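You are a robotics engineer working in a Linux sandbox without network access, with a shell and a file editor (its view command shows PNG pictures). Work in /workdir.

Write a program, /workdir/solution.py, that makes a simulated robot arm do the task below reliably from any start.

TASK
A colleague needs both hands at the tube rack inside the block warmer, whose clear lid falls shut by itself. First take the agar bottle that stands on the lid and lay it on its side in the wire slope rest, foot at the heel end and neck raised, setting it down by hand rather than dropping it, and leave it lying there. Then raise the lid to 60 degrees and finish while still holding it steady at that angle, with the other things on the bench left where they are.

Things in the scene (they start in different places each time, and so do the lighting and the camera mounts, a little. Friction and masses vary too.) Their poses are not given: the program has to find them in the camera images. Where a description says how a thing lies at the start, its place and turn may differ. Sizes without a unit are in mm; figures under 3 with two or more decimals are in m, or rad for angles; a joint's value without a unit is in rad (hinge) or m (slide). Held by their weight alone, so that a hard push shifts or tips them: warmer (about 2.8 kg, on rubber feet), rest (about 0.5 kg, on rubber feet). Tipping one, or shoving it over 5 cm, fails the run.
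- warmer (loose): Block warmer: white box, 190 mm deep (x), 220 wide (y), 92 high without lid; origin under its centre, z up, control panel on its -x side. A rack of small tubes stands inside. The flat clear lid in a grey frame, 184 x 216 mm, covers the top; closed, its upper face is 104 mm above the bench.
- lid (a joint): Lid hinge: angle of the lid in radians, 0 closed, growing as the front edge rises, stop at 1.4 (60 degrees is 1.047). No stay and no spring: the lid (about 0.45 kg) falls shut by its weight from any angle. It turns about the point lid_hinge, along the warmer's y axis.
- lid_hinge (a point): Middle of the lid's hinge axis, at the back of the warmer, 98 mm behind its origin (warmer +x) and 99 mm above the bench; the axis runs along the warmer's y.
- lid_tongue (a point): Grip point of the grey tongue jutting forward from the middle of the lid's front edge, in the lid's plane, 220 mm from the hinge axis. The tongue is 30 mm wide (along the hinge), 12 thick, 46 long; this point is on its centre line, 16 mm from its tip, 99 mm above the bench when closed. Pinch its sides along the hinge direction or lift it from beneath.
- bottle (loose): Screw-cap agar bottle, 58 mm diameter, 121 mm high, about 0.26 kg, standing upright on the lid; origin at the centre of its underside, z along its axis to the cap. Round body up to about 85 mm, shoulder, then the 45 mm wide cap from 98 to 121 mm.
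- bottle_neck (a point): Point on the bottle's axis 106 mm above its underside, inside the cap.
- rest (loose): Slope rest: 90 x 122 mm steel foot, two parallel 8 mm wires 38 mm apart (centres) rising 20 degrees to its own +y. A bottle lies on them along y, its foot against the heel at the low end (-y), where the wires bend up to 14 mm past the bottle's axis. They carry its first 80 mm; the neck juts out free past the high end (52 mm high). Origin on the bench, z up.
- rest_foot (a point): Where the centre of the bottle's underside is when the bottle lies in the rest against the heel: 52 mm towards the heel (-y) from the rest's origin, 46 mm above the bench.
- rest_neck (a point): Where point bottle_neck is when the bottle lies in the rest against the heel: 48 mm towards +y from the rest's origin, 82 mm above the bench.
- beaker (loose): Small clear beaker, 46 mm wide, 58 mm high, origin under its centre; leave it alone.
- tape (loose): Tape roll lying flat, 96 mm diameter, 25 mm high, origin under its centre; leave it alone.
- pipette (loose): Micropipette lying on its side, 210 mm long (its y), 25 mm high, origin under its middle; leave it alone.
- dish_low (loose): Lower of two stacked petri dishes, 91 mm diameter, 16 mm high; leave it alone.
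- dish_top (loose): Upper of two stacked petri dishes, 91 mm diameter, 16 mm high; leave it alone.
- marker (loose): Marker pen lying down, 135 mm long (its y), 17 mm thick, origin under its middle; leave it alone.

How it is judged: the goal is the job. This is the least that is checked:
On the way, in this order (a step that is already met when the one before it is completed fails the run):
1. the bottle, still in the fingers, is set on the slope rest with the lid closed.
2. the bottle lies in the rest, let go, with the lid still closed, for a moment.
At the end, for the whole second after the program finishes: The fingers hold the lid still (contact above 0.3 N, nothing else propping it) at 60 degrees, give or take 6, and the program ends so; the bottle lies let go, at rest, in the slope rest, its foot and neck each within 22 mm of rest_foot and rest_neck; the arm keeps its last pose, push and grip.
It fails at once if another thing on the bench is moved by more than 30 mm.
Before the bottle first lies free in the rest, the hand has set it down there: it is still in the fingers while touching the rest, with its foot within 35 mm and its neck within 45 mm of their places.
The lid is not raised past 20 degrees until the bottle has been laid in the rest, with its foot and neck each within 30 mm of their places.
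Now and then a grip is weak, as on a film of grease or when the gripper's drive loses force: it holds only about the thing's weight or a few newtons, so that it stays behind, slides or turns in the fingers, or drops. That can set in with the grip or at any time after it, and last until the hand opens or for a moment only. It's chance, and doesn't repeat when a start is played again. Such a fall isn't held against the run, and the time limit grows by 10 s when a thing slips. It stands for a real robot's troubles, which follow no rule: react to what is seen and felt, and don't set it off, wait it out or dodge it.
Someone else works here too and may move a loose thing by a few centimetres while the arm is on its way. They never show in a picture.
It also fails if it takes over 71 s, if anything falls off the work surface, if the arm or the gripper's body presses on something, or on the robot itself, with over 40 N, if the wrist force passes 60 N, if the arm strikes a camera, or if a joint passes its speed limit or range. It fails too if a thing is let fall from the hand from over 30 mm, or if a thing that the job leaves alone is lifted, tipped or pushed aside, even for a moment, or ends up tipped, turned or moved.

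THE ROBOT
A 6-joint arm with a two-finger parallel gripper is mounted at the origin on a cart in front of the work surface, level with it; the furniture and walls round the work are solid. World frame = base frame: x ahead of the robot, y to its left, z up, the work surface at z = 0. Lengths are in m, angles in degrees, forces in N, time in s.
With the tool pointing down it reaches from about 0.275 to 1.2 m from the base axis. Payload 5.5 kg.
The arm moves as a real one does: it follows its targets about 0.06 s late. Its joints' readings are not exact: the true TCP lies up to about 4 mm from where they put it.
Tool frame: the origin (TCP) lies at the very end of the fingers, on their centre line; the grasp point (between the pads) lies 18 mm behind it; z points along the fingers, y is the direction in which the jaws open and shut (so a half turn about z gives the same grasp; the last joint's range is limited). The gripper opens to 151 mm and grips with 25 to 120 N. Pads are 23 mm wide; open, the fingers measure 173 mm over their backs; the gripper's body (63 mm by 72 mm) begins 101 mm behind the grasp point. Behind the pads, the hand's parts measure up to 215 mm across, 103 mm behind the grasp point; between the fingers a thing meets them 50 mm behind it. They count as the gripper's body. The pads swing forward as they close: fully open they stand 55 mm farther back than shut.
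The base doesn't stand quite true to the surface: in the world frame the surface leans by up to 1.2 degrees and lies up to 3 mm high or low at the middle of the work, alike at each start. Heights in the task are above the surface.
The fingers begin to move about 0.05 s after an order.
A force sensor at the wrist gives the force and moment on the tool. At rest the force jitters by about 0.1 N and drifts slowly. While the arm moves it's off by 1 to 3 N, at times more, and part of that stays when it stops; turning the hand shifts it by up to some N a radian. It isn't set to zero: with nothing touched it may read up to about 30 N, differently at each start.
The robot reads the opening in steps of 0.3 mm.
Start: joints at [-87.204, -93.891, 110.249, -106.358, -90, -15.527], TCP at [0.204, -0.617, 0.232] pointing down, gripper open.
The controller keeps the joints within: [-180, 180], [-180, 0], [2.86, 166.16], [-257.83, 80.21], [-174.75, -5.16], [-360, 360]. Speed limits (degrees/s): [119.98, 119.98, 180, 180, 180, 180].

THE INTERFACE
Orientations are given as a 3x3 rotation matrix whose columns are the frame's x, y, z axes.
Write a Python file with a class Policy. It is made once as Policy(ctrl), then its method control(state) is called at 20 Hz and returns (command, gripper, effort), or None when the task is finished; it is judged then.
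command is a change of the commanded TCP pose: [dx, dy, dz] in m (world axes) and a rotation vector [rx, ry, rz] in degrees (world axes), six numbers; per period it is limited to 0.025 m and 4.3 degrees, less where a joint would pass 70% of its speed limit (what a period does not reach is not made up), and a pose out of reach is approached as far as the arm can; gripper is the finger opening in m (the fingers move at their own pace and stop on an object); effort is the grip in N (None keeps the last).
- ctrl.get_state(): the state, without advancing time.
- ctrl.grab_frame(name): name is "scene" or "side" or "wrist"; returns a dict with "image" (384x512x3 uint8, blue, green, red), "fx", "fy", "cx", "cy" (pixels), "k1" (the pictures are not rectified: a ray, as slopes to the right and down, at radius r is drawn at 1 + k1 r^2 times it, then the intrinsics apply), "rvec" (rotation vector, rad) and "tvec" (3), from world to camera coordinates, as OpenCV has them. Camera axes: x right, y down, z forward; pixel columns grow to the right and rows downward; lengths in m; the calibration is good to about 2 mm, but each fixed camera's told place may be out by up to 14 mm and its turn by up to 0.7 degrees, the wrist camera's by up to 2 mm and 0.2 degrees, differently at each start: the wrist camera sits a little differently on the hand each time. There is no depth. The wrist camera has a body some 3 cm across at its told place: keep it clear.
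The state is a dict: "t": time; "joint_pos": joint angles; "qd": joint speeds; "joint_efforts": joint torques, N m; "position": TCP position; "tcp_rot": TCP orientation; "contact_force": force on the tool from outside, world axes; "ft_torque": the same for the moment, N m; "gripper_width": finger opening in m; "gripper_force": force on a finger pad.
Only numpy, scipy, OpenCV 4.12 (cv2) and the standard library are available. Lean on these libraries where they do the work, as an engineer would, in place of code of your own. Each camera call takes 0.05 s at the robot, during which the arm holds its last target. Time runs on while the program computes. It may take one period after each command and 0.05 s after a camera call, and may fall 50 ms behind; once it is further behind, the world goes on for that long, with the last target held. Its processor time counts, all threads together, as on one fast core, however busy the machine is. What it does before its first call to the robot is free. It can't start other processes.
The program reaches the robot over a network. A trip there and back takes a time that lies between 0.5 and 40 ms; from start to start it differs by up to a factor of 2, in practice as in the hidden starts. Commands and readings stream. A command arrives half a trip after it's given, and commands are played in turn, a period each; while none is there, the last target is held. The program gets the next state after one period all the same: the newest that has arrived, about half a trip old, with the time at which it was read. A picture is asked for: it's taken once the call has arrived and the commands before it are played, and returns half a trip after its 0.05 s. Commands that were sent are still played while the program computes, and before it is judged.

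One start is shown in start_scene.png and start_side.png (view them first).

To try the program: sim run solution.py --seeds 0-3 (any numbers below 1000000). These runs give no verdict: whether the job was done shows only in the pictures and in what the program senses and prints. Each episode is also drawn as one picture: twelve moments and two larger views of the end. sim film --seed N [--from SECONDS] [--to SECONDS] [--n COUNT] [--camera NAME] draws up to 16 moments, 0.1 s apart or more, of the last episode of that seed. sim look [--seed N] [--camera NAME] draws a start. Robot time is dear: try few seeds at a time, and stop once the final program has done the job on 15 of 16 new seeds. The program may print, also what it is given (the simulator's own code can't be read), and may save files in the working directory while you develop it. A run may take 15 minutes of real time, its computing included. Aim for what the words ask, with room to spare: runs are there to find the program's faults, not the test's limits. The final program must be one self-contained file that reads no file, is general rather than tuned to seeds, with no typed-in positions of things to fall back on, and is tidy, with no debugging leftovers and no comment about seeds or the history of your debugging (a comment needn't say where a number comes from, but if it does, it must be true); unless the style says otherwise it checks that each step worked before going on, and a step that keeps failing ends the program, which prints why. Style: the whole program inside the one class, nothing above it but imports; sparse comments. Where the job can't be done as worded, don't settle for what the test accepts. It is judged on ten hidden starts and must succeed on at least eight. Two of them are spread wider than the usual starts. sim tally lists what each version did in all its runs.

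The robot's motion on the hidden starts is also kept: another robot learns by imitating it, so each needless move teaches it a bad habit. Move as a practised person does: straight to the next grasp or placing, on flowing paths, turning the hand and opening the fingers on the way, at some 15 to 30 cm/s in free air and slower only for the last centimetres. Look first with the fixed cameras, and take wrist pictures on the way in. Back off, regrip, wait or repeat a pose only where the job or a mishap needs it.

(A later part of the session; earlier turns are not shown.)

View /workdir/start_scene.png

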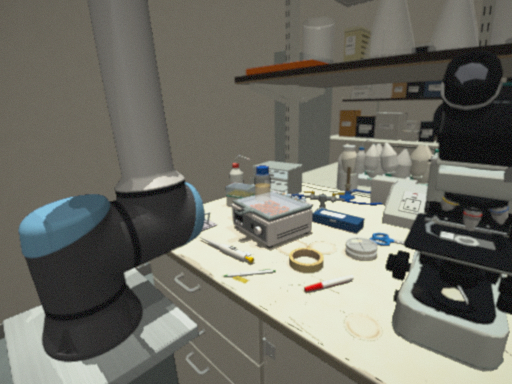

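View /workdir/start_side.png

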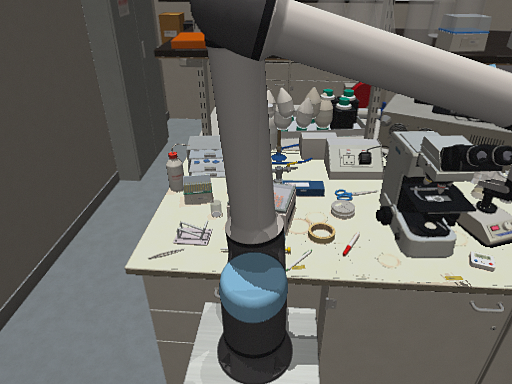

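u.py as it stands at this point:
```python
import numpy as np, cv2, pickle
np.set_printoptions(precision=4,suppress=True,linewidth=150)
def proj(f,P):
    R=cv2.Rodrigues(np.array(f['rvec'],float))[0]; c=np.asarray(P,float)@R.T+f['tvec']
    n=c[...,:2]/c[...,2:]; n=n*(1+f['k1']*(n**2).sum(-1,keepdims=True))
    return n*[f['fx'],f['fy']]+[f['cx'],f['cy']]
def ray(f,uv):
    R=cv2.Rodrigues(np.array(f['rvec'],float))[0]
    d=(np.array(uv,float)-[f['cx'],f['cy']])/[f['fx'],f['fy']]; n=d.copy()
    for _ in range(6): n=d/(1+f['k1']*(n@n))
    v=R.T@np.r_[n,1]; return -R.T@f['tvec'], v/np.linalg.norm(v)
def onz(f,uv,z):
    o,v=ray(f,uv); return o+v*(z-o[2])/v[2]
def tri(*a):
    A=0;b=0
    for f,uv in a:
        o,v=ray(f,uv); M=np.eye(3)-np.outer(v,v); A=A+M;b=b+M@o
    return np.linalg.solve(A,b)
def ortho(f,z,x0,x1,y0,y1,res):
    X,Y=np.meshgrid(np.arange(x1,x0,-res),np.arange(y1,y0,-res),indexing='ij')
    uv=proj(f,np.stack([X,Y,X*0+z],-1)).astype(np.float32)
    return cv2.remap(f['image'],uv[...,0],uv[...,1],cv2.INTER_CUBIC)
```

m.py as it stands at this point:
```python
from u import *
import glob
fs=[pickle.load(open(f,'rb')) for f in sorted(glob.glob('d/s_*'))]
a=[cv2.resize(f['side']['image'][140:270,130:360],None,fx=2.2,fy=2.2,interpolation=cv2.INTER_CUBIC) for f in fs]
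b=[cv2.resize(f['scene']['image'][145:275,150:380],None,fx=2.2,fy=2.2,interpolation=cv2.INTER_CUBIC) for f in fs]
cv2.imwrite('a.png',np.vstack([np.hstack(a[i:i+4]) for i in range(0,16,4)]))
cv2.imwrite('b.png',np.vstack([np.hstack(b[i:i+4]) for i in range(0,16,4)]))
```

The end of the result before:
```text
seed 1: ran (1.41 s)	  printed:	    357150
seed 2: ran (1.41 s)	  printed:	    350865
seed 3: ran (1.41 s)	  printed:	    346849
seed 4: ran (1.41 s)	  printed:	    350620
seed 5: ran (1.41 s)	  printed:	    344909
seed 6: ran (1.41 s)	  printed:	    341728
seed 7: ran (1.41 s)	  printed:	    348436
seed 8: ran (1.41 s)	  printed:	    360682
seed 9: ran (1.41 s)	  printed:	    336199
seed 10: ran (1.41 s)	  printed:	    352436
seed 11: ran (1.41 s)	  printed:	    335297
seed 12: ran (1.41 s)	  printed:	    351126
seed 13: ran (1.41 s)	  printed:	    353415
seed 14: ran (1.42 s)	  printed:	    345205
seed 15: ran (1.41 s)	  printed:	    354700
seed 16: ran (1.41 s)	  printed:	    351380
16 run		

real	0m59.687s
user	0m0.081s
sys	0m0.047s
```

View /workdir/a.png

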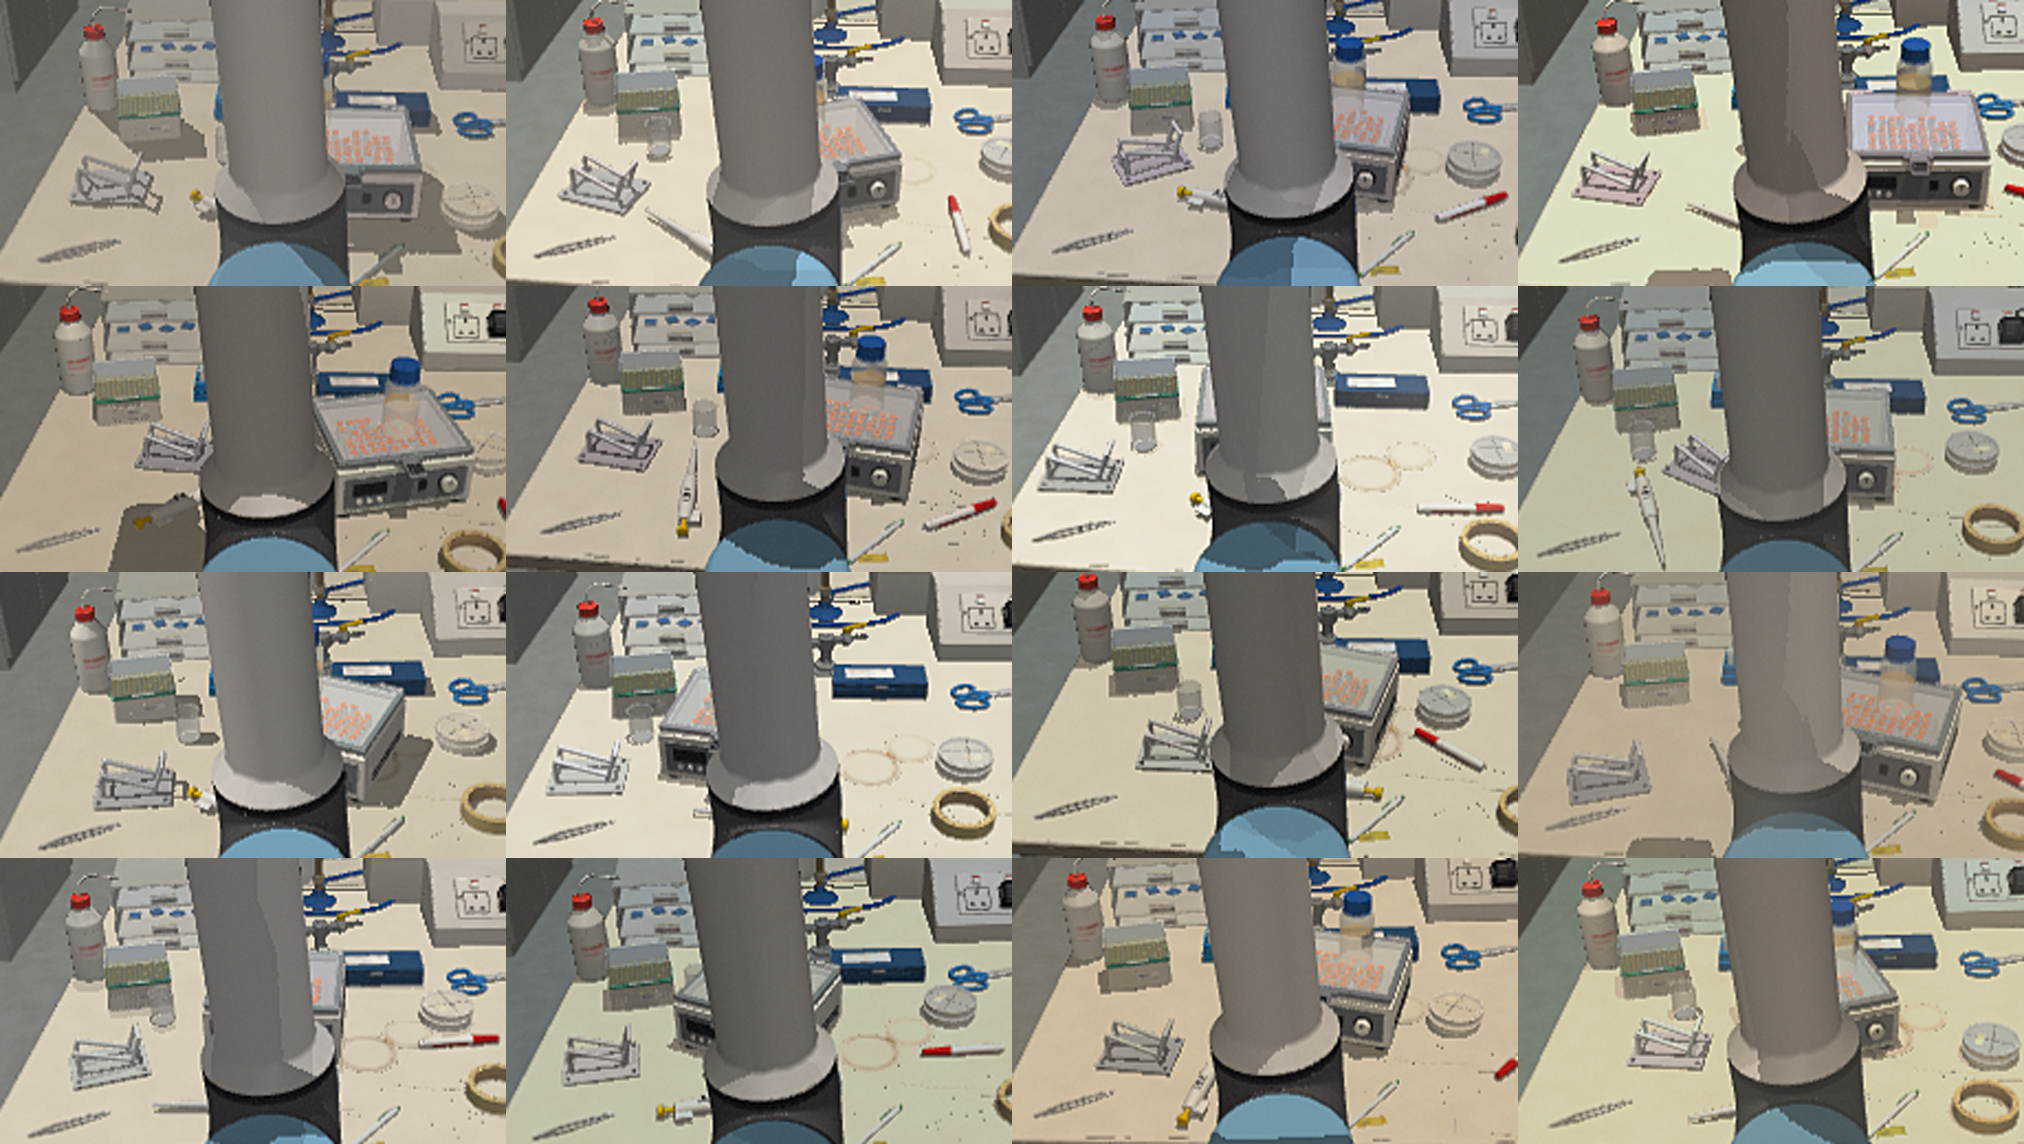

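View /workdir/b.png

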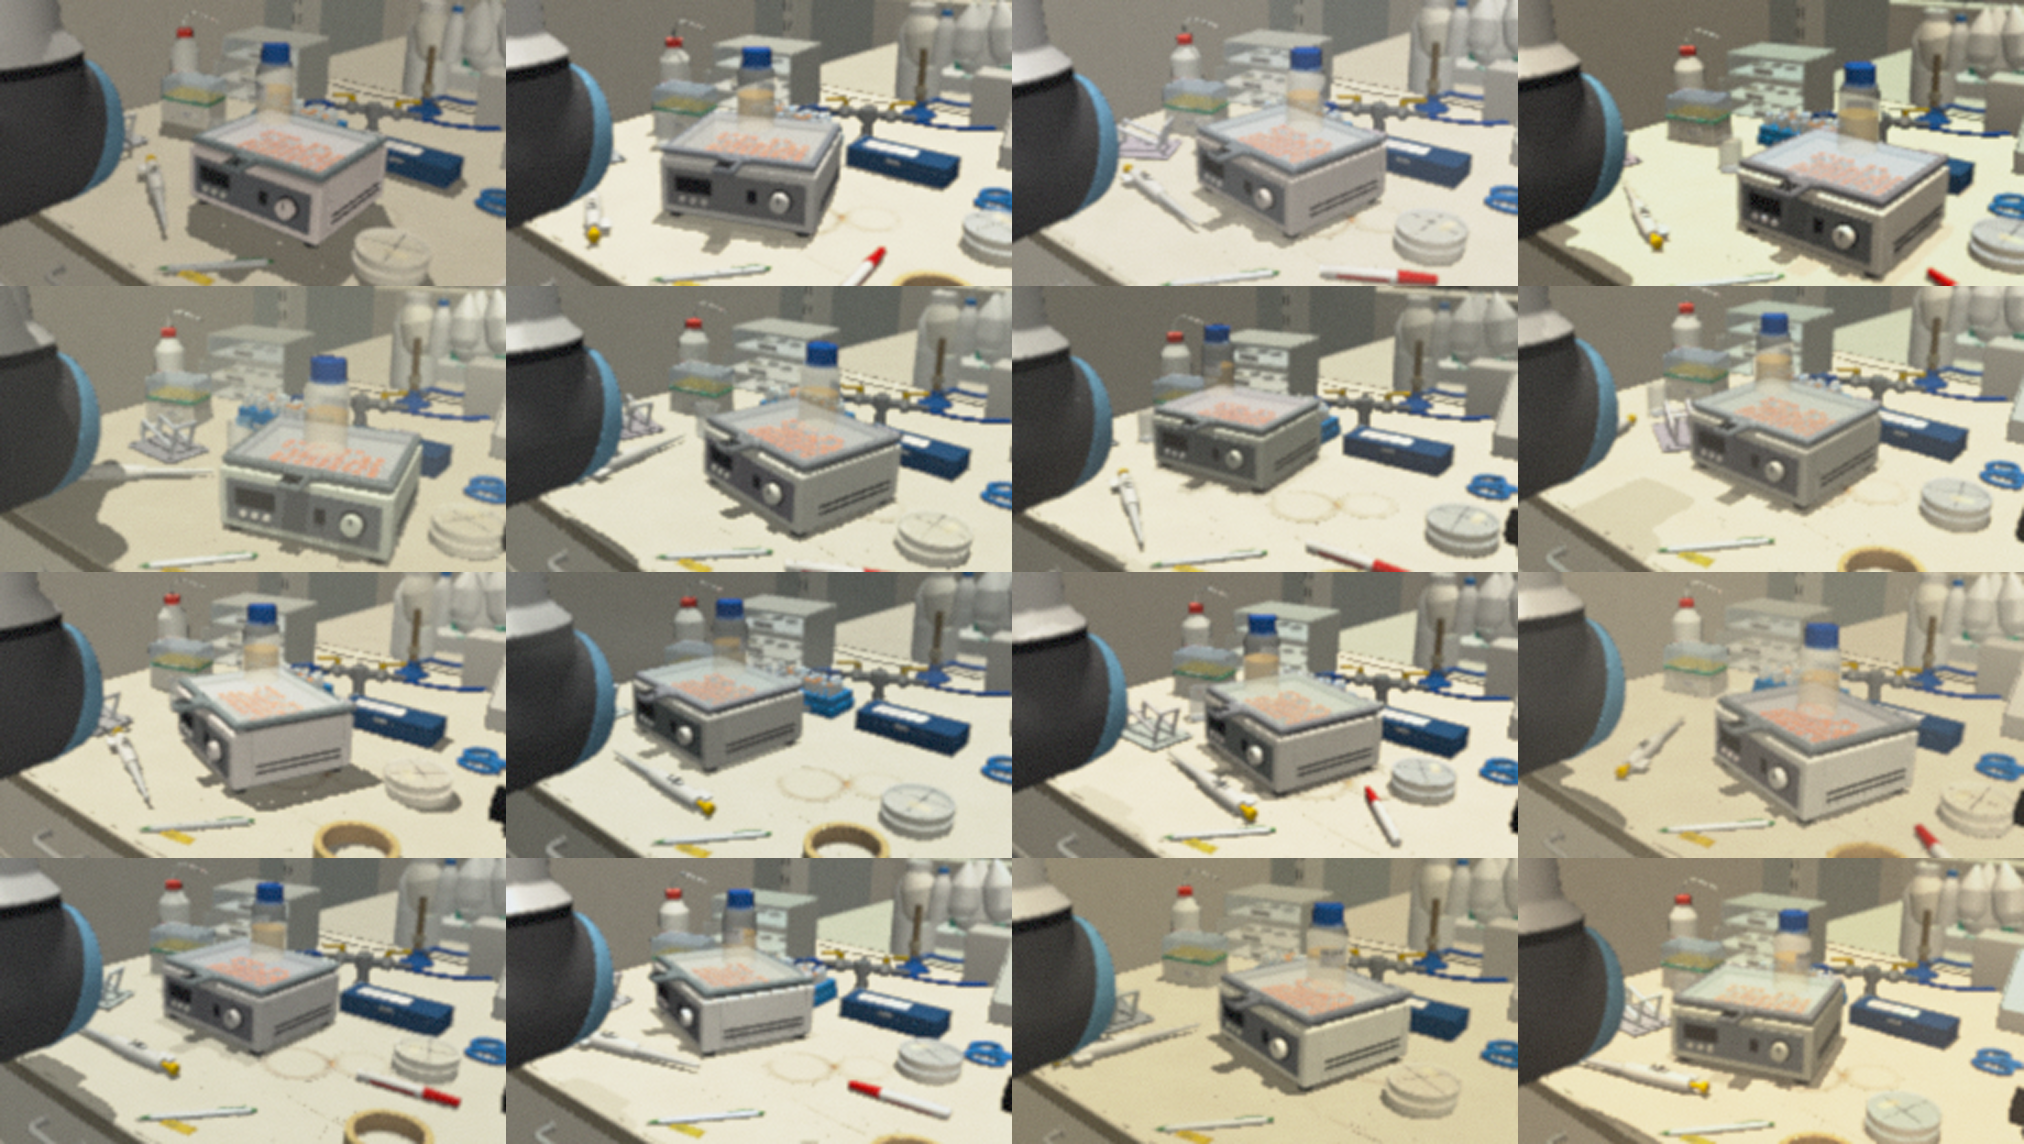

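```bash
cd /workdir; cat > kin.py <<'E'
import numpy as np
D=[.1807,0,0,.17415,.11985,.11655+.2825];A=[0,-.6127,-.57155,0,0,0];AL=[np.pi/2,0,0,np.pi/2,-np.pi/2,0]
def fk(q,all=False):
    T=np.diag([-1.,-1,1,1]);o=[]
    for t,d,a,al in zip(np.radians(q),D,A,AL):
        c,s,ca,sa=np.cos(t),np.sin(t),np.cos(al),np.sin(al)
        T=T@np.array([[c,-s*ca,s*sa,a*c],[s,c*ca,-c*sa,a*s],[0,sa,ca,d],[0,0,0,1]]);o.append(T)
    return o if all else T
E
cat > m.py <<'E'
from u import *
from kin import *
log,fr=pickle.load(open('d/p1.pkl','rb'))
for s in log[::70]:
    T=fk(s['joint_pos']); print(T[:3,3]-s['position'],(T[:3,:3].T@s['tcp_rot']).round(2).ravel())
for s in log[60:135]: print(round(s['t'],3),s['position'],s['contact_force'].round(1),s['ft_torque'].round(2))
for s in log[-82:]: print(round(s['t'],2),round(s['gripper_width'],4),round(s['gripper_force'],1),end=' | ')
E
python3 m.py
```

```text
[ 0.0002 -0.0004 -0.    ] [ 0.  1.  0. -1.  0. -0. -0. -0.  1.]
[ 0.     -0.0008  0.0001] [ 0.  1. -0. -1.  0. -0. -0.  0.  1.]
[0.0005 0.     0.0001] [ 0.  1. -0. -1.  0.  0.  0.  0.  1.]
[ 0.0004  0.0001 -0.0001] [ 0.  1. -0. -1.  0.  0.  0.  0.  1.]
[ 0.0003 -0.0002 -0.    ] [ 0.  1. -0. -1.  0.  0.  0.  0.  1.]
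[ 0.0003 -0.0002 -0.    ] [ 0.  1. -0. -1.  0.  0.  0.  0.  1.]
3.442 [ 0.2153 -0.2991  0.3072] [  9.2   9.9 -18.8] [-0.67  0.4   0.11]
3.492 [ 0.2244 -0.2929  0.3086] [  9.6  10.5 -19.7] [-0.71  0.47  0.11]
3.542 [ 0.2339 -0.2864  0.3101] [ 10.    9.5 -20.4] [-0.73  0.48  0.1 ]
3.592 [ 0.2437 -0.2797  0.3116] [  9.3  10.2 -19.2] [-0.76  0.5   0.12]
3.642 [ 0.2537 -0.2728  0.3132] [  9.    9.5 -20.2] [-0.8   0.53  0.12]
3.692 [ 0.2638 -0.2659  0.3148] [  9.8   9.1 -18.9] [-0.8   0.59  0.1 ]
3.742 [ 0.274  -0.259   0.3164] [  9.7   9.1 -19. ] [-0.82  0.59  0.09]
3.792 [ 0.284  -0.2521  0.318 ] [ 10.1   9.  -18.6] [-0.84  0.65  0.09]
3.842 [ 0.2939 -0.2453  0.3196] [ 10.6   9.7 -18.5] [-0.86  0.7   0.1 ]
3.892 [ 0.3035 -0.2388  0.3211] [ 10.5   9.5 -19.4] [-0.88  0.72  0.11]
3.942 [ 0.3126 -0.2325  0.3225] [  9.9  10.  -19.6] [-0.89  0.74  0.09]
3.992 [ 0.3213 -0.2265  0.3239] [ 10.3  10.2 -18.2] [-0.89  0.79  0.11]
4.042 [ 0.3293 -0.221   0.3252] [ 10.5   9.3 -18. ] [-0.9   0.79  0.1 ]
4.092 [ 0.3366 -0.216   0.3263] [ 10.7   9.1 -18.4] [-0.91  0.83  0.1 ]
4.142 [ 0.3432 -0.2115  0.3274] [ 10.5   8.3 -18.9] [-0.91  0.85  0.08]
4.192 [ 0.3487 -0.2077  0.3282] [ 11.    8.6 -18.4] [-0.94  0.88  0.09]
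4.242 [ 0.3533 -0.2046  0.3289] [ 10.8   9.  -17.9] [-0.95  0.88  0.09]
4.292 [ 0.3567 -0.2022  0.3295] [ 10.5   9.5 -18.5] [-0.92  0.89  0.11]
4.342 [ 0.3589 -0.2007  0.3298] [ 10.6   9.2 -18.7] [-0.95  0.89  0.1 ]
4.392 [ 0.3599 -0.2     0.33  ] [ 10.4   9.1 -18.6] [-0.95  0.93  0.09]
4.442 [ 0.36   -0.1999  0.33  ] [ 10.2   8.7 -18.5] [-1.03  1.    0.12]
4.492 [ 0.36 -0.2   0.33] [  9.9   8.8 -18.8] [-1.06  1.03  0.11]
4.708 [ 0.3602 -0.2     0.33  ] [  9.6   8.5 -17.8] [-1.03  1.05  0.12]
4.758 [ 0.3612 -0.1994  0.3296] [  9.2   8.2 -17.2] [-1.01  1.08  0.15]
4.808 [ 0.3637 -0.1979  0.3283] [  9.1   8.  -17.1] [-1.03  1.08  0.16]
4.858 [ 0.3679 -0.1953  0.3261] [  9.7   8.  -17.2] [-1.07  1.12  0.14]
4.908 [ 0.3734 -0.1917  0.323 ] [ 10.2   8.3 -17.1] [-1.1   1.16  0.14]
4.958 [ 0.3801 -0.1874  0.3193] [  9.7   8.4 -16.8] [-1.17  1.2   0.14]
5.008 [ 0.3878 -0.1826  0.3151] [ 10.3   7.9 -17.2] [-1.24  1.24  0.14]
5.058 [ 0.3961 -0.1773  0.3105] [  9.6   7.8 -17.9] [-1.31  1.26  0.14]
5.108 [ 0.4049 -0.1716  0.3057] [  8.8   8.2 -18. ] [-1.37  1.31  0.13]
5.158 [ 0.414  -0.1658  0.3007] [  8.5   7.6 -18.9] [-1.48  1.38  0.12]
5.208 [ 0.4231 -0.16    0.2957] [ 10.1   7.4 -18.1] [-1.55  1.42  0.12]
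5.258 [ 0.432  -0.1543  0.2908] [ 10.1   7.6 -17.4] [-1.65  1.49  0.09]
5.308 [ 0.4404 -0.1488  0.2861] [ 10.3   7.5 -18.6] [-1.7   1.54  0.09]
5.358 [ 0.4482 -0.1438  0.2818] [ 10.    8.5 -17.5] [-1.77  1.6   0.08]
5.408 [ 0.4551 -0.1393  0.278 ] [  9.6   9.1 -18.9] [-1.83  1.66  0.07]
5.458 [ 0.461  -0.1356  0.2747] [  9.7   8.1 -18. ] [-1.88  1.69  0.09]
5.508 [ 0.4655 -0.1327  0.2723] [ 10.    7.9 -18. ] [-1.95  1.71  0.05]
5.558 [ 0.4684 -0.1307  0.2706] [ 10.6   8.5 -18.2] [-1.98  1.74  0.06]
5.608 [ 0.4697 -0.1299  0.2698] [ 10.2   8.6 -17.9] [-1.94  1.73  0.07]
5.658 [ 0.47   -0.1298  0.2698] [  9.8   8.1 -17.2] [-1.9   1.72  0.08]
5.708 [ 0.47   -0.1299  0.2699] [  9.6   7.8 -16.8] [-1.89  1.71  0.09]
5.925 [ 0.47   -0.1299  0.27  ] [  9.3   7.5 -17.4] [-2.    1.8   0.09]
5.975 [ 0.4702 -0.1294  0.2702] [  8.8   6.5 -18.1] [-2.15  1.91  0.06]
6.025 [ 0.4708 -0.1279  0.2707] [  8.7   6.9 -18.1] [-2.15  1.9   0.08]
6.075 [ 0.4717 -0.1255  0.2718] [  8.7   7.1 -18.2] [-2.07  1.84  0.07]
6.125 [ 0.473  -0.1222  0.2733] [  8.7   7.1 -18.2] [-2.04  1.78  0.06]
6.175 [ 0.4746 -0.118   0.2752] [  8.5   6.8 -17.3] [-1.94  1.71  0.06]
6.225 [ 0.4764 -0.1131  0.2775] [  8.5   6.4 -17.9] [-1.83  1.62  0.06]
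6.275 [ 0.4786 -0.1076  0.2801] [  8.4   7.4 -17.9] [-1.71  1.5   0.08]
6.325 [ 0.4809 -0.1015  0.2829] [  8.6   7.1 -16.9] [-1.59  1.4   0.07]
6.375 [ 0.4834 -0.0949  0.286 ] [  9.9   7.9 -18.3] [-1.46  1.27  0.08]
6.425 [ 0.486  -0.088   0.2892] [  8.8   8.2 -18.8] [-1.33  1.17  0.1 ]
6.475 [ 0.4887 -0.0808  0.2925] [  9.2   8.8 -17.7] [-1.16  1.04  0.09]
6.525 [ 0.4916 -0.0735  0.296 ] [  9.1   7.9 -18.3] [-1.02  0.91  0.12]
6.575 [ 0.4944 -0.0659  0.2995] [  9.2   8.7 -18.2] [-0.84  0.77  0.11]
6.625 [ 0.4973 -0.0585  0.3031] [  9.6   9.4 -18.1] [-0.68  0.66  0.11]
6.675 [ 0.5002 -0.051   0.3065] [ 10.5   9.4 -18. ] [-0.51  0.53  0.13]
6.725 [ 0.503  -0.0438  0.31  ] [ 10.9   9.7 -18.1] [-0.34  0.43  0.12]
6.775 [ 0.5057 -0.0368  0.3132] [ 10.2   9.8 -19.1] [-0.17  0.29  0.12]
6.825 [ 0.5083 -0.0301  0.3163] [ 11.3  10.1 -19. ] [-0.01  0.18  0.14]
6.875 [ 0.5107 -0.0239  0.3192] [ 11.   10.3 -18.5] [0.13 0.08 0.13]
6.925 [ 0.513  -0.0182  0.3218] [  9.9  11.1 -19. ] [ 0.26 -0.02  0.14]
6.975 [ 0.5149 -0.013   0.3241] [ 10.9  11.  -19.5] [ 0.4  -0.1   0.12]
7.025 [ 0.5167 -0.0087  0.3261] [ 11.   10.8 -20. ] [ 0.49 -0.16  0.14]
7.075 [ 0.5181 -0.0051  0.3277] [ 10.9  11.4 -19.9] [ 0.6  -0.24  0.14]
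7.125 [ 0.5192 -0.0024  0.329 ] [ 10.7  11.6 -19.9] [ 0.67 -0.28  0.14]
7.175 [ 0.5199 -0.0006  0.3297] [ 10.8  12.  -20.4] [ 0.71 -0.3   0.13]
7.225 [0.5201 0.0002 0.3301] [ 10.6  11.2 -20.6] [ 0.65 -0.26  0.14]
7.275 [0.5202 0.0003 0.3301] [ 10.3  10.2 -21.2] [ 0.51 -0.2   0.15]
7.325 [0.5201 0.0002 0.33  ] [ 10.3  10.  -20.9] [ 0.47 -0.19  0.13]
7.55 [0.52   0.0001 0.33  ] [ 10.3   9.4 -20.6] [ 0.37 -0.18  0.16]
7.6 [0.52   0.0009 0.3297] [ 10.3   8.7 -20.6] [ 0.26 -0.23  0.13]
7.65 [0.5198 0.0031 0.3288] [  9.9   8.3 -20.4] [ 0.24 -0.23  0.13]
15.82 0.1 0.0 | 15.88 0.1 0.0 | 16.1 0.1 0.0 | 16.15 0.105 0.0 | 16.2 0.1128 0.0 | 16.25 0.1207 0.0 | 16.3 0.1286 0.0 | 16.35 0.1359 0.0 | 16.4 0.1421 0.0 | 16.45 0.1474 0.0 | 16.5 0.15 0.0 | 16.55 0.15 0.0 | 16.6 0.15 0.0 | 16.65 0.15 0.0 | 16.7 0.15 0.0 | 16.75 0.15 0.0 | 16.8 0.15 0.0 | 16.85 0.15 0.0 | 16.9 0.15 0.0 | 16.95 0.15 0.0 | 17.0 0.15 0.0 | 17.05 0.15 0.0 | 17.22 0.15 0.0 | 17.27 0.1464 0.0 | 17.32 0.1408 0.0 | 17.37 0.1342 0.0 | 17.42 0.1267 0.0 | 17.47 0.1184 0.0 | 17.52 0.1096 0.0 | 17.57 0.0997 0.0 | 17.62 0.0895 0.0 | 17.67 0.0809 0.0 | 17.72 0.073 0.0 | 17.77 0.0651 0.0 | 17.82 0.0586 0.0 | 17.87 0.0579 0.0 | 17.92 0.0579 0.0 | 17.97 0.0579 0.0 | 18.02 0.0579 0.0 | 18.07 0.0579 0.0 | 18.12 0.0579 0.0 | 18.17 0.0579 0.0 | 18.33 0.0579 0.0 | 18.38 0.053 0.0 | 18.43 0.0451 0.0 | 18.48 0.0372 0.0 | 18.53 0.0306 0.0 | 18.58 0.0299 0.0 | 18.63 0.0299 0.0 | 18.68 0.0299 0.0 | 18.73 0.0299 0.0 | 18.78 0.0299 0.0 | 18.83 0.0299 0.0 | 18.88 0.0299 0.0 | 18.93 0.0299 0.0 | 18.98 0.0299 0.0 | 19.03 0.0299 0.0 | 19.08 0.0299 0.0 | 19.13 0.0299 0.0 | 19.18 0.0299 0.0 | 19.23 0.0299 0.0 | 19.28 0.0299 0.0 | 19.45 0.0299 0.0 | 19.5 0.025 0.0 | 19.55 0.0171 0.0 | 19.6 0.0089 0.0 | 19.65 0.0013 0.0 | 19.7 0.0 0.0 | 19.75 0.0 0.0 | 19.8 0.0 0.0 | 19.85 0.0 0.0 | 19.9 0.0 0.0 | 19.95 0.0 0.0 | 20.0 0.0 0.0 | 20.05 0.0 0.0 | 20.1 0.0 0.0 | 20.15 0.0 0.0 | 20.2 0.0 0.0 | 20.25 0.0 0.0 | 20.3 0.0 0.0 | 20.35 -0.0 0.0 | 20.4 0.0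 0.0 |
```

```bash
cd /workdir; cat > vis.py <<'E'
import itertools
from types import SimpleNamespace

import cv2
import numpy as np
from scipy.optimize import minimize


class Policy:
    LIGHT, STEEL, BLUE, ANY = np.eye(4, dtype=np.float32)
    HINGE = np.array([.098, 0, .099])

    def __init__(self, ctrl):
        cv2.setNumThreads(1)
        self.ctrl = ctrl
        self.warmer_edges = self.build_warmer()
        self.rest_edges = self.build_rest()

    @staticmethod
    def turn(heading, lean=0.):
        c, s, cl, sl = np.cos(heading), np.sin(heading), np.cos(lean), np.sin(lean)
        return np.array([[c * cl, -s, c * sl], [s * cl, c, s * sl], [-sl, 0, cl]])

    @staticmethod
    def line(a, b, count, inward, cue, face=(0, 0, 0), radius=0, reach=99, on_lid=False):
        """Edge samples from a to b (mm); cue is what grows across the edge towards inward."""
        a, b = np.array(a, float), np.array(b, float)
        return [np.r_[(a + (b - a) * (i + .5) / count) / 1000, (b - a) / np.linalg.norm(b - a),
                      inward, face, cue, radius / 1000, reach / 1000, on_lid] for i in range(count)]

    def outline(self, centre, u, v, counts, cue, **kwargs):
        centre, u, v = np.array([centre, u, v], float)
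        return [row for p, q, count in ((u, v, counts[0]), (v, u, counts[1])) for side in (q, -q)
                for row in self.line(centre + side - p, centre + side + p, count, -side, cue, **kwargs)]

    def build_warmer(self):
        up, front = (0, 0, 1), (-1, 0, 0)
        rows = self.outline((0, 0, 104), (80.5, 0, 0), (0, 98, 0), (10, 12), 5 * self.LIGHT, face=up, reach=6, on_lid=True)
        rows += self.outline((0, 0, 101), (92, 0, 0), (0, 107.5, 0), (6, 6), 3 * self.ANY, on_lid=True)
        rows += self.outline((-97, 0, 49.5), (0, 96.5, 0), (0, 0, 28.5), (12, 4), -3 * self.LIGHT, face=front)
        rows += self.outline((-98, 57, 57), (0, 26, 0), (0, 0, 12), (4, 2), -3 * self.LIGHT, face=front, reach=6)
        rows += self.outline((-125, 0, 106), (11, 0, 0), (0, 11.5, 0), (4, 2), -3 * self.LIGHT, face=up, reach=3, on_lid=True)
        for side in (-1, 1):
            rows += self.line((-136, 15 * side, 101), (-102, 15 * side, 101), 4, (0, -side, 0), 3 * self.ANY, reach=3, on_lid=True)
            for way in (-1, 1):
                rows += self.line((-63, 110.5 * side, 34 + 7 * way), (78, 110.5 * side, 34 + 7 * way), 6,
                                  (0, 0, -way), -4 * self.LIGHT, face=(0, side, 0), reach=6)
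        return np.array(rows)

    def build_rest(self):
        rows = self.outline((0, -10.5, 8), (45, 0, 0), (0, 61, 0), (8, 12), 16 * self.STEEL - 2 * self.LIGHT)
        for side in (-1, 1):
            x = 19 * side
            for y in (-62.5, 41.5):
                rows += self.outline((36 * side, y, 10), (3, 0, 0), (0, 3, 0), (2, 2), -5 * self.LIGHT, reach=3)
            for way in (-1, 1):
                wire = dict(cue=4 * self.ANY, radius=4, reach=4)
                rows += self.line((x, -42, 21), (x, 32, 48), 6, (way, 0, 0), **wire)
                rows += self.line((x, -48, 23), (x, -60, 57), 2, (way, 0, 0), **wire)
                rows += self.line((0, -60.5, 58), (x, -60.5, 58), 2, (0, way, 0), **wire)
        return np.array(rows)

    @staticmethod
    def straddle(edges, eye, reach):
        point, along, inward, face, cue = np.split(edges[:, :16], (3, 6, 9, 12), axis=1)
        sight = eye - point
        sight /= np.linalg.norm(sight, axis=1, keepdims=True)
        across = along[:, [1, 2, 0]] * sight[:, [2, 0, 1]] - along[:, [2, 0, 1]] * sight[:, [1, 2, 0]]
        length = np.linalg.norm(across, axis=1, keepdims=True)
        across *= np.sign((across * inward).sum(1, keepdims=True)) / length
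        seen = (length[:, 0] > .3) & (((face * sight).sum(1) > .12) | ~face.any(1))
        point = point - across * edges[:, 16:17]
        step = across * np.minimum(reach, edges[:, 17:18])
        return np.stack([point + step, point - step])[:, seen], cue[seen]

    def warmer_model(self, pose, eye, reach):
        edges = self.warmer_edges
        if pose[4]:
            edges, lid = edges.copy(), edges[:, 18] > 0
            edges[lid, :3] -= self.HINGE
            edges[lid, :12] = (edges[lid, :12].reshape(-1, 3) @ self.turn(0, pose[4]).T).reshape(-1, 12)
            edges[lid, :3] += self.HINGE
        frame = self.turn(pose[3])
        probes, cue = self.straddle(edges, (eye - pose[:3]) @ frame, reach)
        return probes @ frame.T + pose[:3], cue

    def rest_model(self, pose, eye, reach):
        frame = self.turn(pose[3])
        probes, cue = self.straddle(self.rest_edges, (eye - pose[:3]) @ frame, reach)
        return probes @ frame.T + pose[:3], cue

    def cap_model(self, pose, eye, reach):
        """Probes just inside and outside the outline of the cap, whose centre is pose[:3]."""
        frame = self.turn(pose[3], pose[4])
        ex, ey, ez = (eye - pose[:3]) @ frame
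        edge = np.arccos(min(1, .0225 / np.hypot(ex, ey)))
        arc = np.linspace(-1, 1, 10)
        angle = np.arctan2(ey, ex) + np.r_[edge * arc * .95, np.pi + (np.pi - edge) * arc * .95, [edge] * 4, [-edge] * 4]
        near, far = (-1 if ez > -.0115 else 1), (1 if ez > -.0115 else -1)
        if abs(ez) < .0115:
            angle[10:20] = angle[:10]
        height = np.r_[[near] * 10, [far] * 10, np.tile(np.linspace(-.75, .75, 4), 2)]
        unit = np.c_[np.cos(angle), np.sin(angle), height]
        size = np.array([.0225, .0225, .0115])
        probes = np.stack([unit * (size - reach), unit * (size + reach)])
        return probes @ frame.T + pose[:3], np.tile(4 * self.BLUE, (28, 1))

    def view(self, shot, state=None):
        lens = np.array([[shot['fx'], 0, shot['cx']], [0, shot['fy'], shot['cy']], [0, 0, 1]])
        image = cv2.undistort(shot['image'], lens, np.array([shot['k1'], 0, 0, 0]))
        b, g, r = cv2.split(cv2.log(cv2.GaussianBlur(image.astype(np.float32), (0, 0), .7) + 12))
        light = (b + g + r) / 3
        cues = cv2.merge([light, b - (g + r) / 2, np.clip(np.minimum(b - r, 2.2 * (b - g)) - .3, 0, .9), light])
        rot = cv2.Rodrigues(np.array(shot['rvec'], float))[0]
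        eye = -rot.T @ np.ravel(shot['tvec'])
        view = SimpleNamespace(cues=cues, eye=eye, matrix=lens @ rot, focal=shot['fx'], image=image)
        if state is not None:
            cues[self.finger_mask(view, state)] = np.nan
        return view

    def finger_mask(self, view, state):
        half = state['gripper_width'] / 2
        back = .08 - np.sqrt(max(.08 ** 2 - half ** 2, 0))
        pad = [(x, half + y, z - back) for x in (-.013, .013) for y, z in ((-.002, .003), (.013, .003), (-.002, -.04), (.03, -.04))]
        link = [(x, y, z) for x, inner in ((-.013, 0), (.021, .012)) for y, z in
                ((half + inner, -.036 - back), (half + .042, -.036 - back), (.006 + inner, -.125), (.045, -.15))]
        palm = list(itertools.product((-.02, .02), (0, .05), (-.118, -.16)))
        mask = np.zeros(view.cues.shape[:2], np.uint8)
        for part, side in itertools.product((pad, link, palm), (-1, 1)):
            points = (np.array(part) * (1, side, 1)) @ np.transpose(state['tcp_rot']) + state['position']
            pixels = (points - view.eye) @ view.matrix.T
            cv2.fillConvexPoly(mask, cv2.convexHull(np.int32(pixels[:, :2] / pixels[:, 2:])), 1)
        return mask > 0

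    def match(self, view, model, pose, reach, shifts=np.zeros((1, 3))):
        """Mean edge response of a model at pose, for each shift of it."""
        probes, cue = model(pose, view.eye, reach)
        probes = np.float32((probes.reshape(-1, 3) - view.eye) @ view.matrix.T)
        shifts = np.float32(shifts @ view.matrix.T)
        u, v, w = (probes[:, i] + shifts[:, i:i + 1] for i in range(3))
        w = np.maximum(w, 1e-3)
        values = cv2.remap(view.cues, u / w, v / w, cv2.INTER_LINEAR, borderValue=(np.nan,) * 4)
        step = np.einsum('knc,nc->kn', values[:, :len(cue)] - values[:, len(cue):], np.float32(cue))
        step = np.where(cue[:, 3] > 0, np.abs(step), step)
        seen = np.isfinite(step)
        step = np.where(seen, step, 0)
        return (step / (1 + np.abs(step))).sum(1) / (.7 * seen.sum(1) + .3 * len(cue))

    def polish(self, view, model, pose, steps, pixels, slack=None, budget=70):
        """Climb from pose along the given steps (rows of pose changes)."""
        reach = pixels * np.linalg.norm(view.eye - pose[:3]) / view.focal
        steps = np.array(steps)
        cost = lambda k: (-self.match(view, model, pose + k @ steps, reach)[0]
                          + (slack(pose + k @ steps) if slack else 0))
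        simplex = np.r_[np.zeros((1, len(steps))), np.eye(len(steps))]
        best = minimize(cost, simplex[0], method='Nelder-Mead',
                        options=dict(initial_simplex=simplex, maxfev=budget, xatol=.05, fatol=.002))
        return pose + best.x @ steps, -best.fun

    def scan(self, view, model, pose, span, pitch, turns, keep=1):
        """The best distinct poses on a level grid round pose."""
        xs, ys = (np.arange(-s, s + pitch / 2, pitch) for s in np.broadcast_to(span, 2))
        shifts = np.stack(np.meshgrid(xs, ys, [0]), -1).reshape(-1, 3)
        scores = np.array([self.match(view, model, pose + (0, 0, 0, turn, 0), .7 * pitch, shifts) for turn in turns])
        found = []
        for _ in range(keep):
            i, k = np.unravel_index(scores.argmax(), scores.shape)
            found.append((pose + np.r_[shifts[k], turns[i], 0], scores[i, k]))
            scores[:, np.linalg.norm(shifts - shifts[k], axis=1) < 2.5 * pitch] = -1
        return found

    def fit(self, view, model, pose, span, pitch, turn_span=0., keep=1, free_height=False):
        turn_pitch = pitch / .075
        count = int(np.ceil(turn_span / turn_pitch))
        turns = np.arange(-count, count + 1) * turn_pitch
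        found = self.scan(view, model, pose, span, pitch, turns, keep)
        if pitch > .005:
            turns = np.arange(-2, 3) * turn_pitch / 2.5 if count else [0]
            found = [self.scan(view, model, p, 1.2 * pitch, .3 * pitch, turns)[0] for p, _ in found]
        best = max(found, key=lambda f: f[1])[0]
        steps = [(.002, 0, 0, 0, 0), (0, .002, 0, 0, 0)] + [(0, 0, 0, .025, 0)] * bool(count)
        if free_height:
            sight = best[:3] - view.eye
            steps.append(np.r_[.006 * sight / np.linalg.norm(sight), 0, 0])
        return self.polish(view, model, best, steps, 1.3, lambda p: .004 * ((p[2] - pose[2]) / .004) ** 2, 30 * len(steps))
E
cat > tv.py <<'E'
from u import *
import time,glob
def draw(P,v,model,pose,im=None,k=3):
    if im is None:
        im=v.image.copy(); im[np.isnan(v.cues[...,0])]//=2; im[np.isnan(v.cues[...,0]),2]+=50
        im=cv2.resize(im,None,fx=k,fy=k,interpolation=cv2.INTER_CUBIC)
    pr,c=model(pose,v.eye,0.); q=(pr[0]-v.eye)@v.matrix.T; q=(q[:,:2]/q[:,2:]+.5)*k-.5
    for a in q:
        if abs(a).max()<9999: cv2.circle(im,(int(a[0]*16),int(a[1]*16)),16,(0,255,0),-1,cv2.LINE_AA,4)
    return im
def grid(ims,n):
    ims=ims+[ims[0]*0]*(-len(ims)%n)
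    return np.vstack([np.hstack(ims[i:i+n]) for i in range(0,len(ims),n)])
E
cat > m.py <<'E'
from tv import *
from vis import Policy
P=Policy(None)
A=[];B=[]
for fn in sorted(glob.glob('d/s_*')):
    f=pickle.load(open(fn,'rb')); t0=time.process_time()
    v=P.view(f['scene']); s=P.view(f['side']); t1=time.process_time()
    w,ws=P.fit(v,P.warmer_model,np.array([.6,0,0,0,0]),(.16,.26),.014,.7,keep=3); t2=time.process_time()
    c,cs=P.fit(v,P.cap_model,np.r_[w[:2],.2135,0,0],.12,.008); t3=time.process_time()
    r,rs=P.fit(s,P.rest_model,np.array([.52,.2,0,0,0]),(.18,.22),.012,.8,keep=5); t4=time.process_time()
    print(fn[4:10],w[[0,1,3]].round(3),round(ws,2),(c[:2]-w[:2]).round(3),round(cs,2),r[[0,1,3]].round(3),round(rs,2),np.diff([t0,t1,t2,t3,t4]).round(3))
    A.append(draw(P,v,P.cap_model,c,draw(P,v,P.warmer_model,w))[450:810,630:1050]); B.append(draw(P,s,P.rest_model,r)[570:800,420:840])
cv2.imwrite('a.png',np.vstack([grid(A,4),grid(B,4)]))
E
python3 m.py
```

View /workdir/a.png

```text
335297 [ 0.529 -0.071  0.08 ] 0.44 [0.019 0.047] 0.56 [0.531 0.349 0.029] 0.36 [0.05  0.231 0.028 0.215]
336199 [0.548 0.01  0.455] 0.4 [0.047 0.023] 0.7 [ 0.466  0.347 -0.258] 0.42 [0.039 0.171 0.03  0.179]
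341728 [ 0.598 -0.005 -0.159] 0.36 [ 0.041 -0.007] 0.58 [0.574 0.306 0.519] 0.43 [0.024 0.169 0.029 0.213]
344909 [ 0.555 -0.134  0.028] 0.49 [0.038 0.002] 0.54 [ 0.512  0.363 -0.175] 0.42 [0.018 0.162 0.036 0.207]
345205 [ 0.548 -0.139  0.272] 0.37 [-0.009 -0.007] 0.43 [ 0.566  0.207 -0.028] 0.34 [0.019 0.164 0.038 0.201]
346849 [ 0.55  -0.066 -0.158] 0.42 [ 0.009 -0.022] 0.62 [ 0.542  0.328 -0.148] 0.43 [0.025 0.18  0.037 0.205]
348436 [0.605 0.072 0.095] 0.45 [0.025 0.067] 0.49 [0.479 0.384 0.045] 0.37 [0.022 0.164 0.026 0.21 ]
350620 [ 0.571 -0.023  0.002] 0.37 [0.034 0.052] 0.44 [0.671 0.304 0.263] 0.33 [0.023 0.167 0.032 0.198]
350865 [ 0.553 -0.022 -0.411] 0.44 [0.04  0.029] 0.67 [0.471 0.292 0.237] 0.35 [0.025 0.182 0.031 0.221]
351126 [ 0.558  0.1   -0.143] 0.47 [0.035 0.002] 0.61 [0.47  0.372 0.123] 0.38 [0.023 0.142 0.034 0.15 ]
351380 [ 0.584 -0.027 -0.281] 0.42 [-0.02   0.042] 0.58 [0.375 0.069 0.095] 0.34 [0.018 0.123 0.035 0.187]
352436 [ 0.562 -0.086 -0.278] 0.33 [ 0.014 -0.004] 0.44 [0.432 0.352 0.37 ] 0.38 [0.023 0.176 0.031 0.205]
353415 [ 0.616  0.052 -0.036] 0.47 [ 0.033 -0.013] 0.66 [0.473 0.313 0.371] 0.41 [0.023 0.159 0.029 0.17 ]
354700 [ 0.592  0.065 -0.401] 0.46 [ 0.022 -0.005] 0.67 [0.477 0.335 0.231] 0.43 [0.019 0.141 0.021 0.155]
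357150 [ 0.598 -0.067 -0.259] 0.42 [-0.004 -0.031] 0.58 [ 0.458  0.251 -0.147] 0.46 [0.015 0.102 0.028 0.142]
360682 [0.577 0.005 0.35 ] 0.42 [ 0.027 -0.038] 0.4 [ 0.496  0.228 -0.088] 0.39 [0.017 0.11  0.023 0.127]
```

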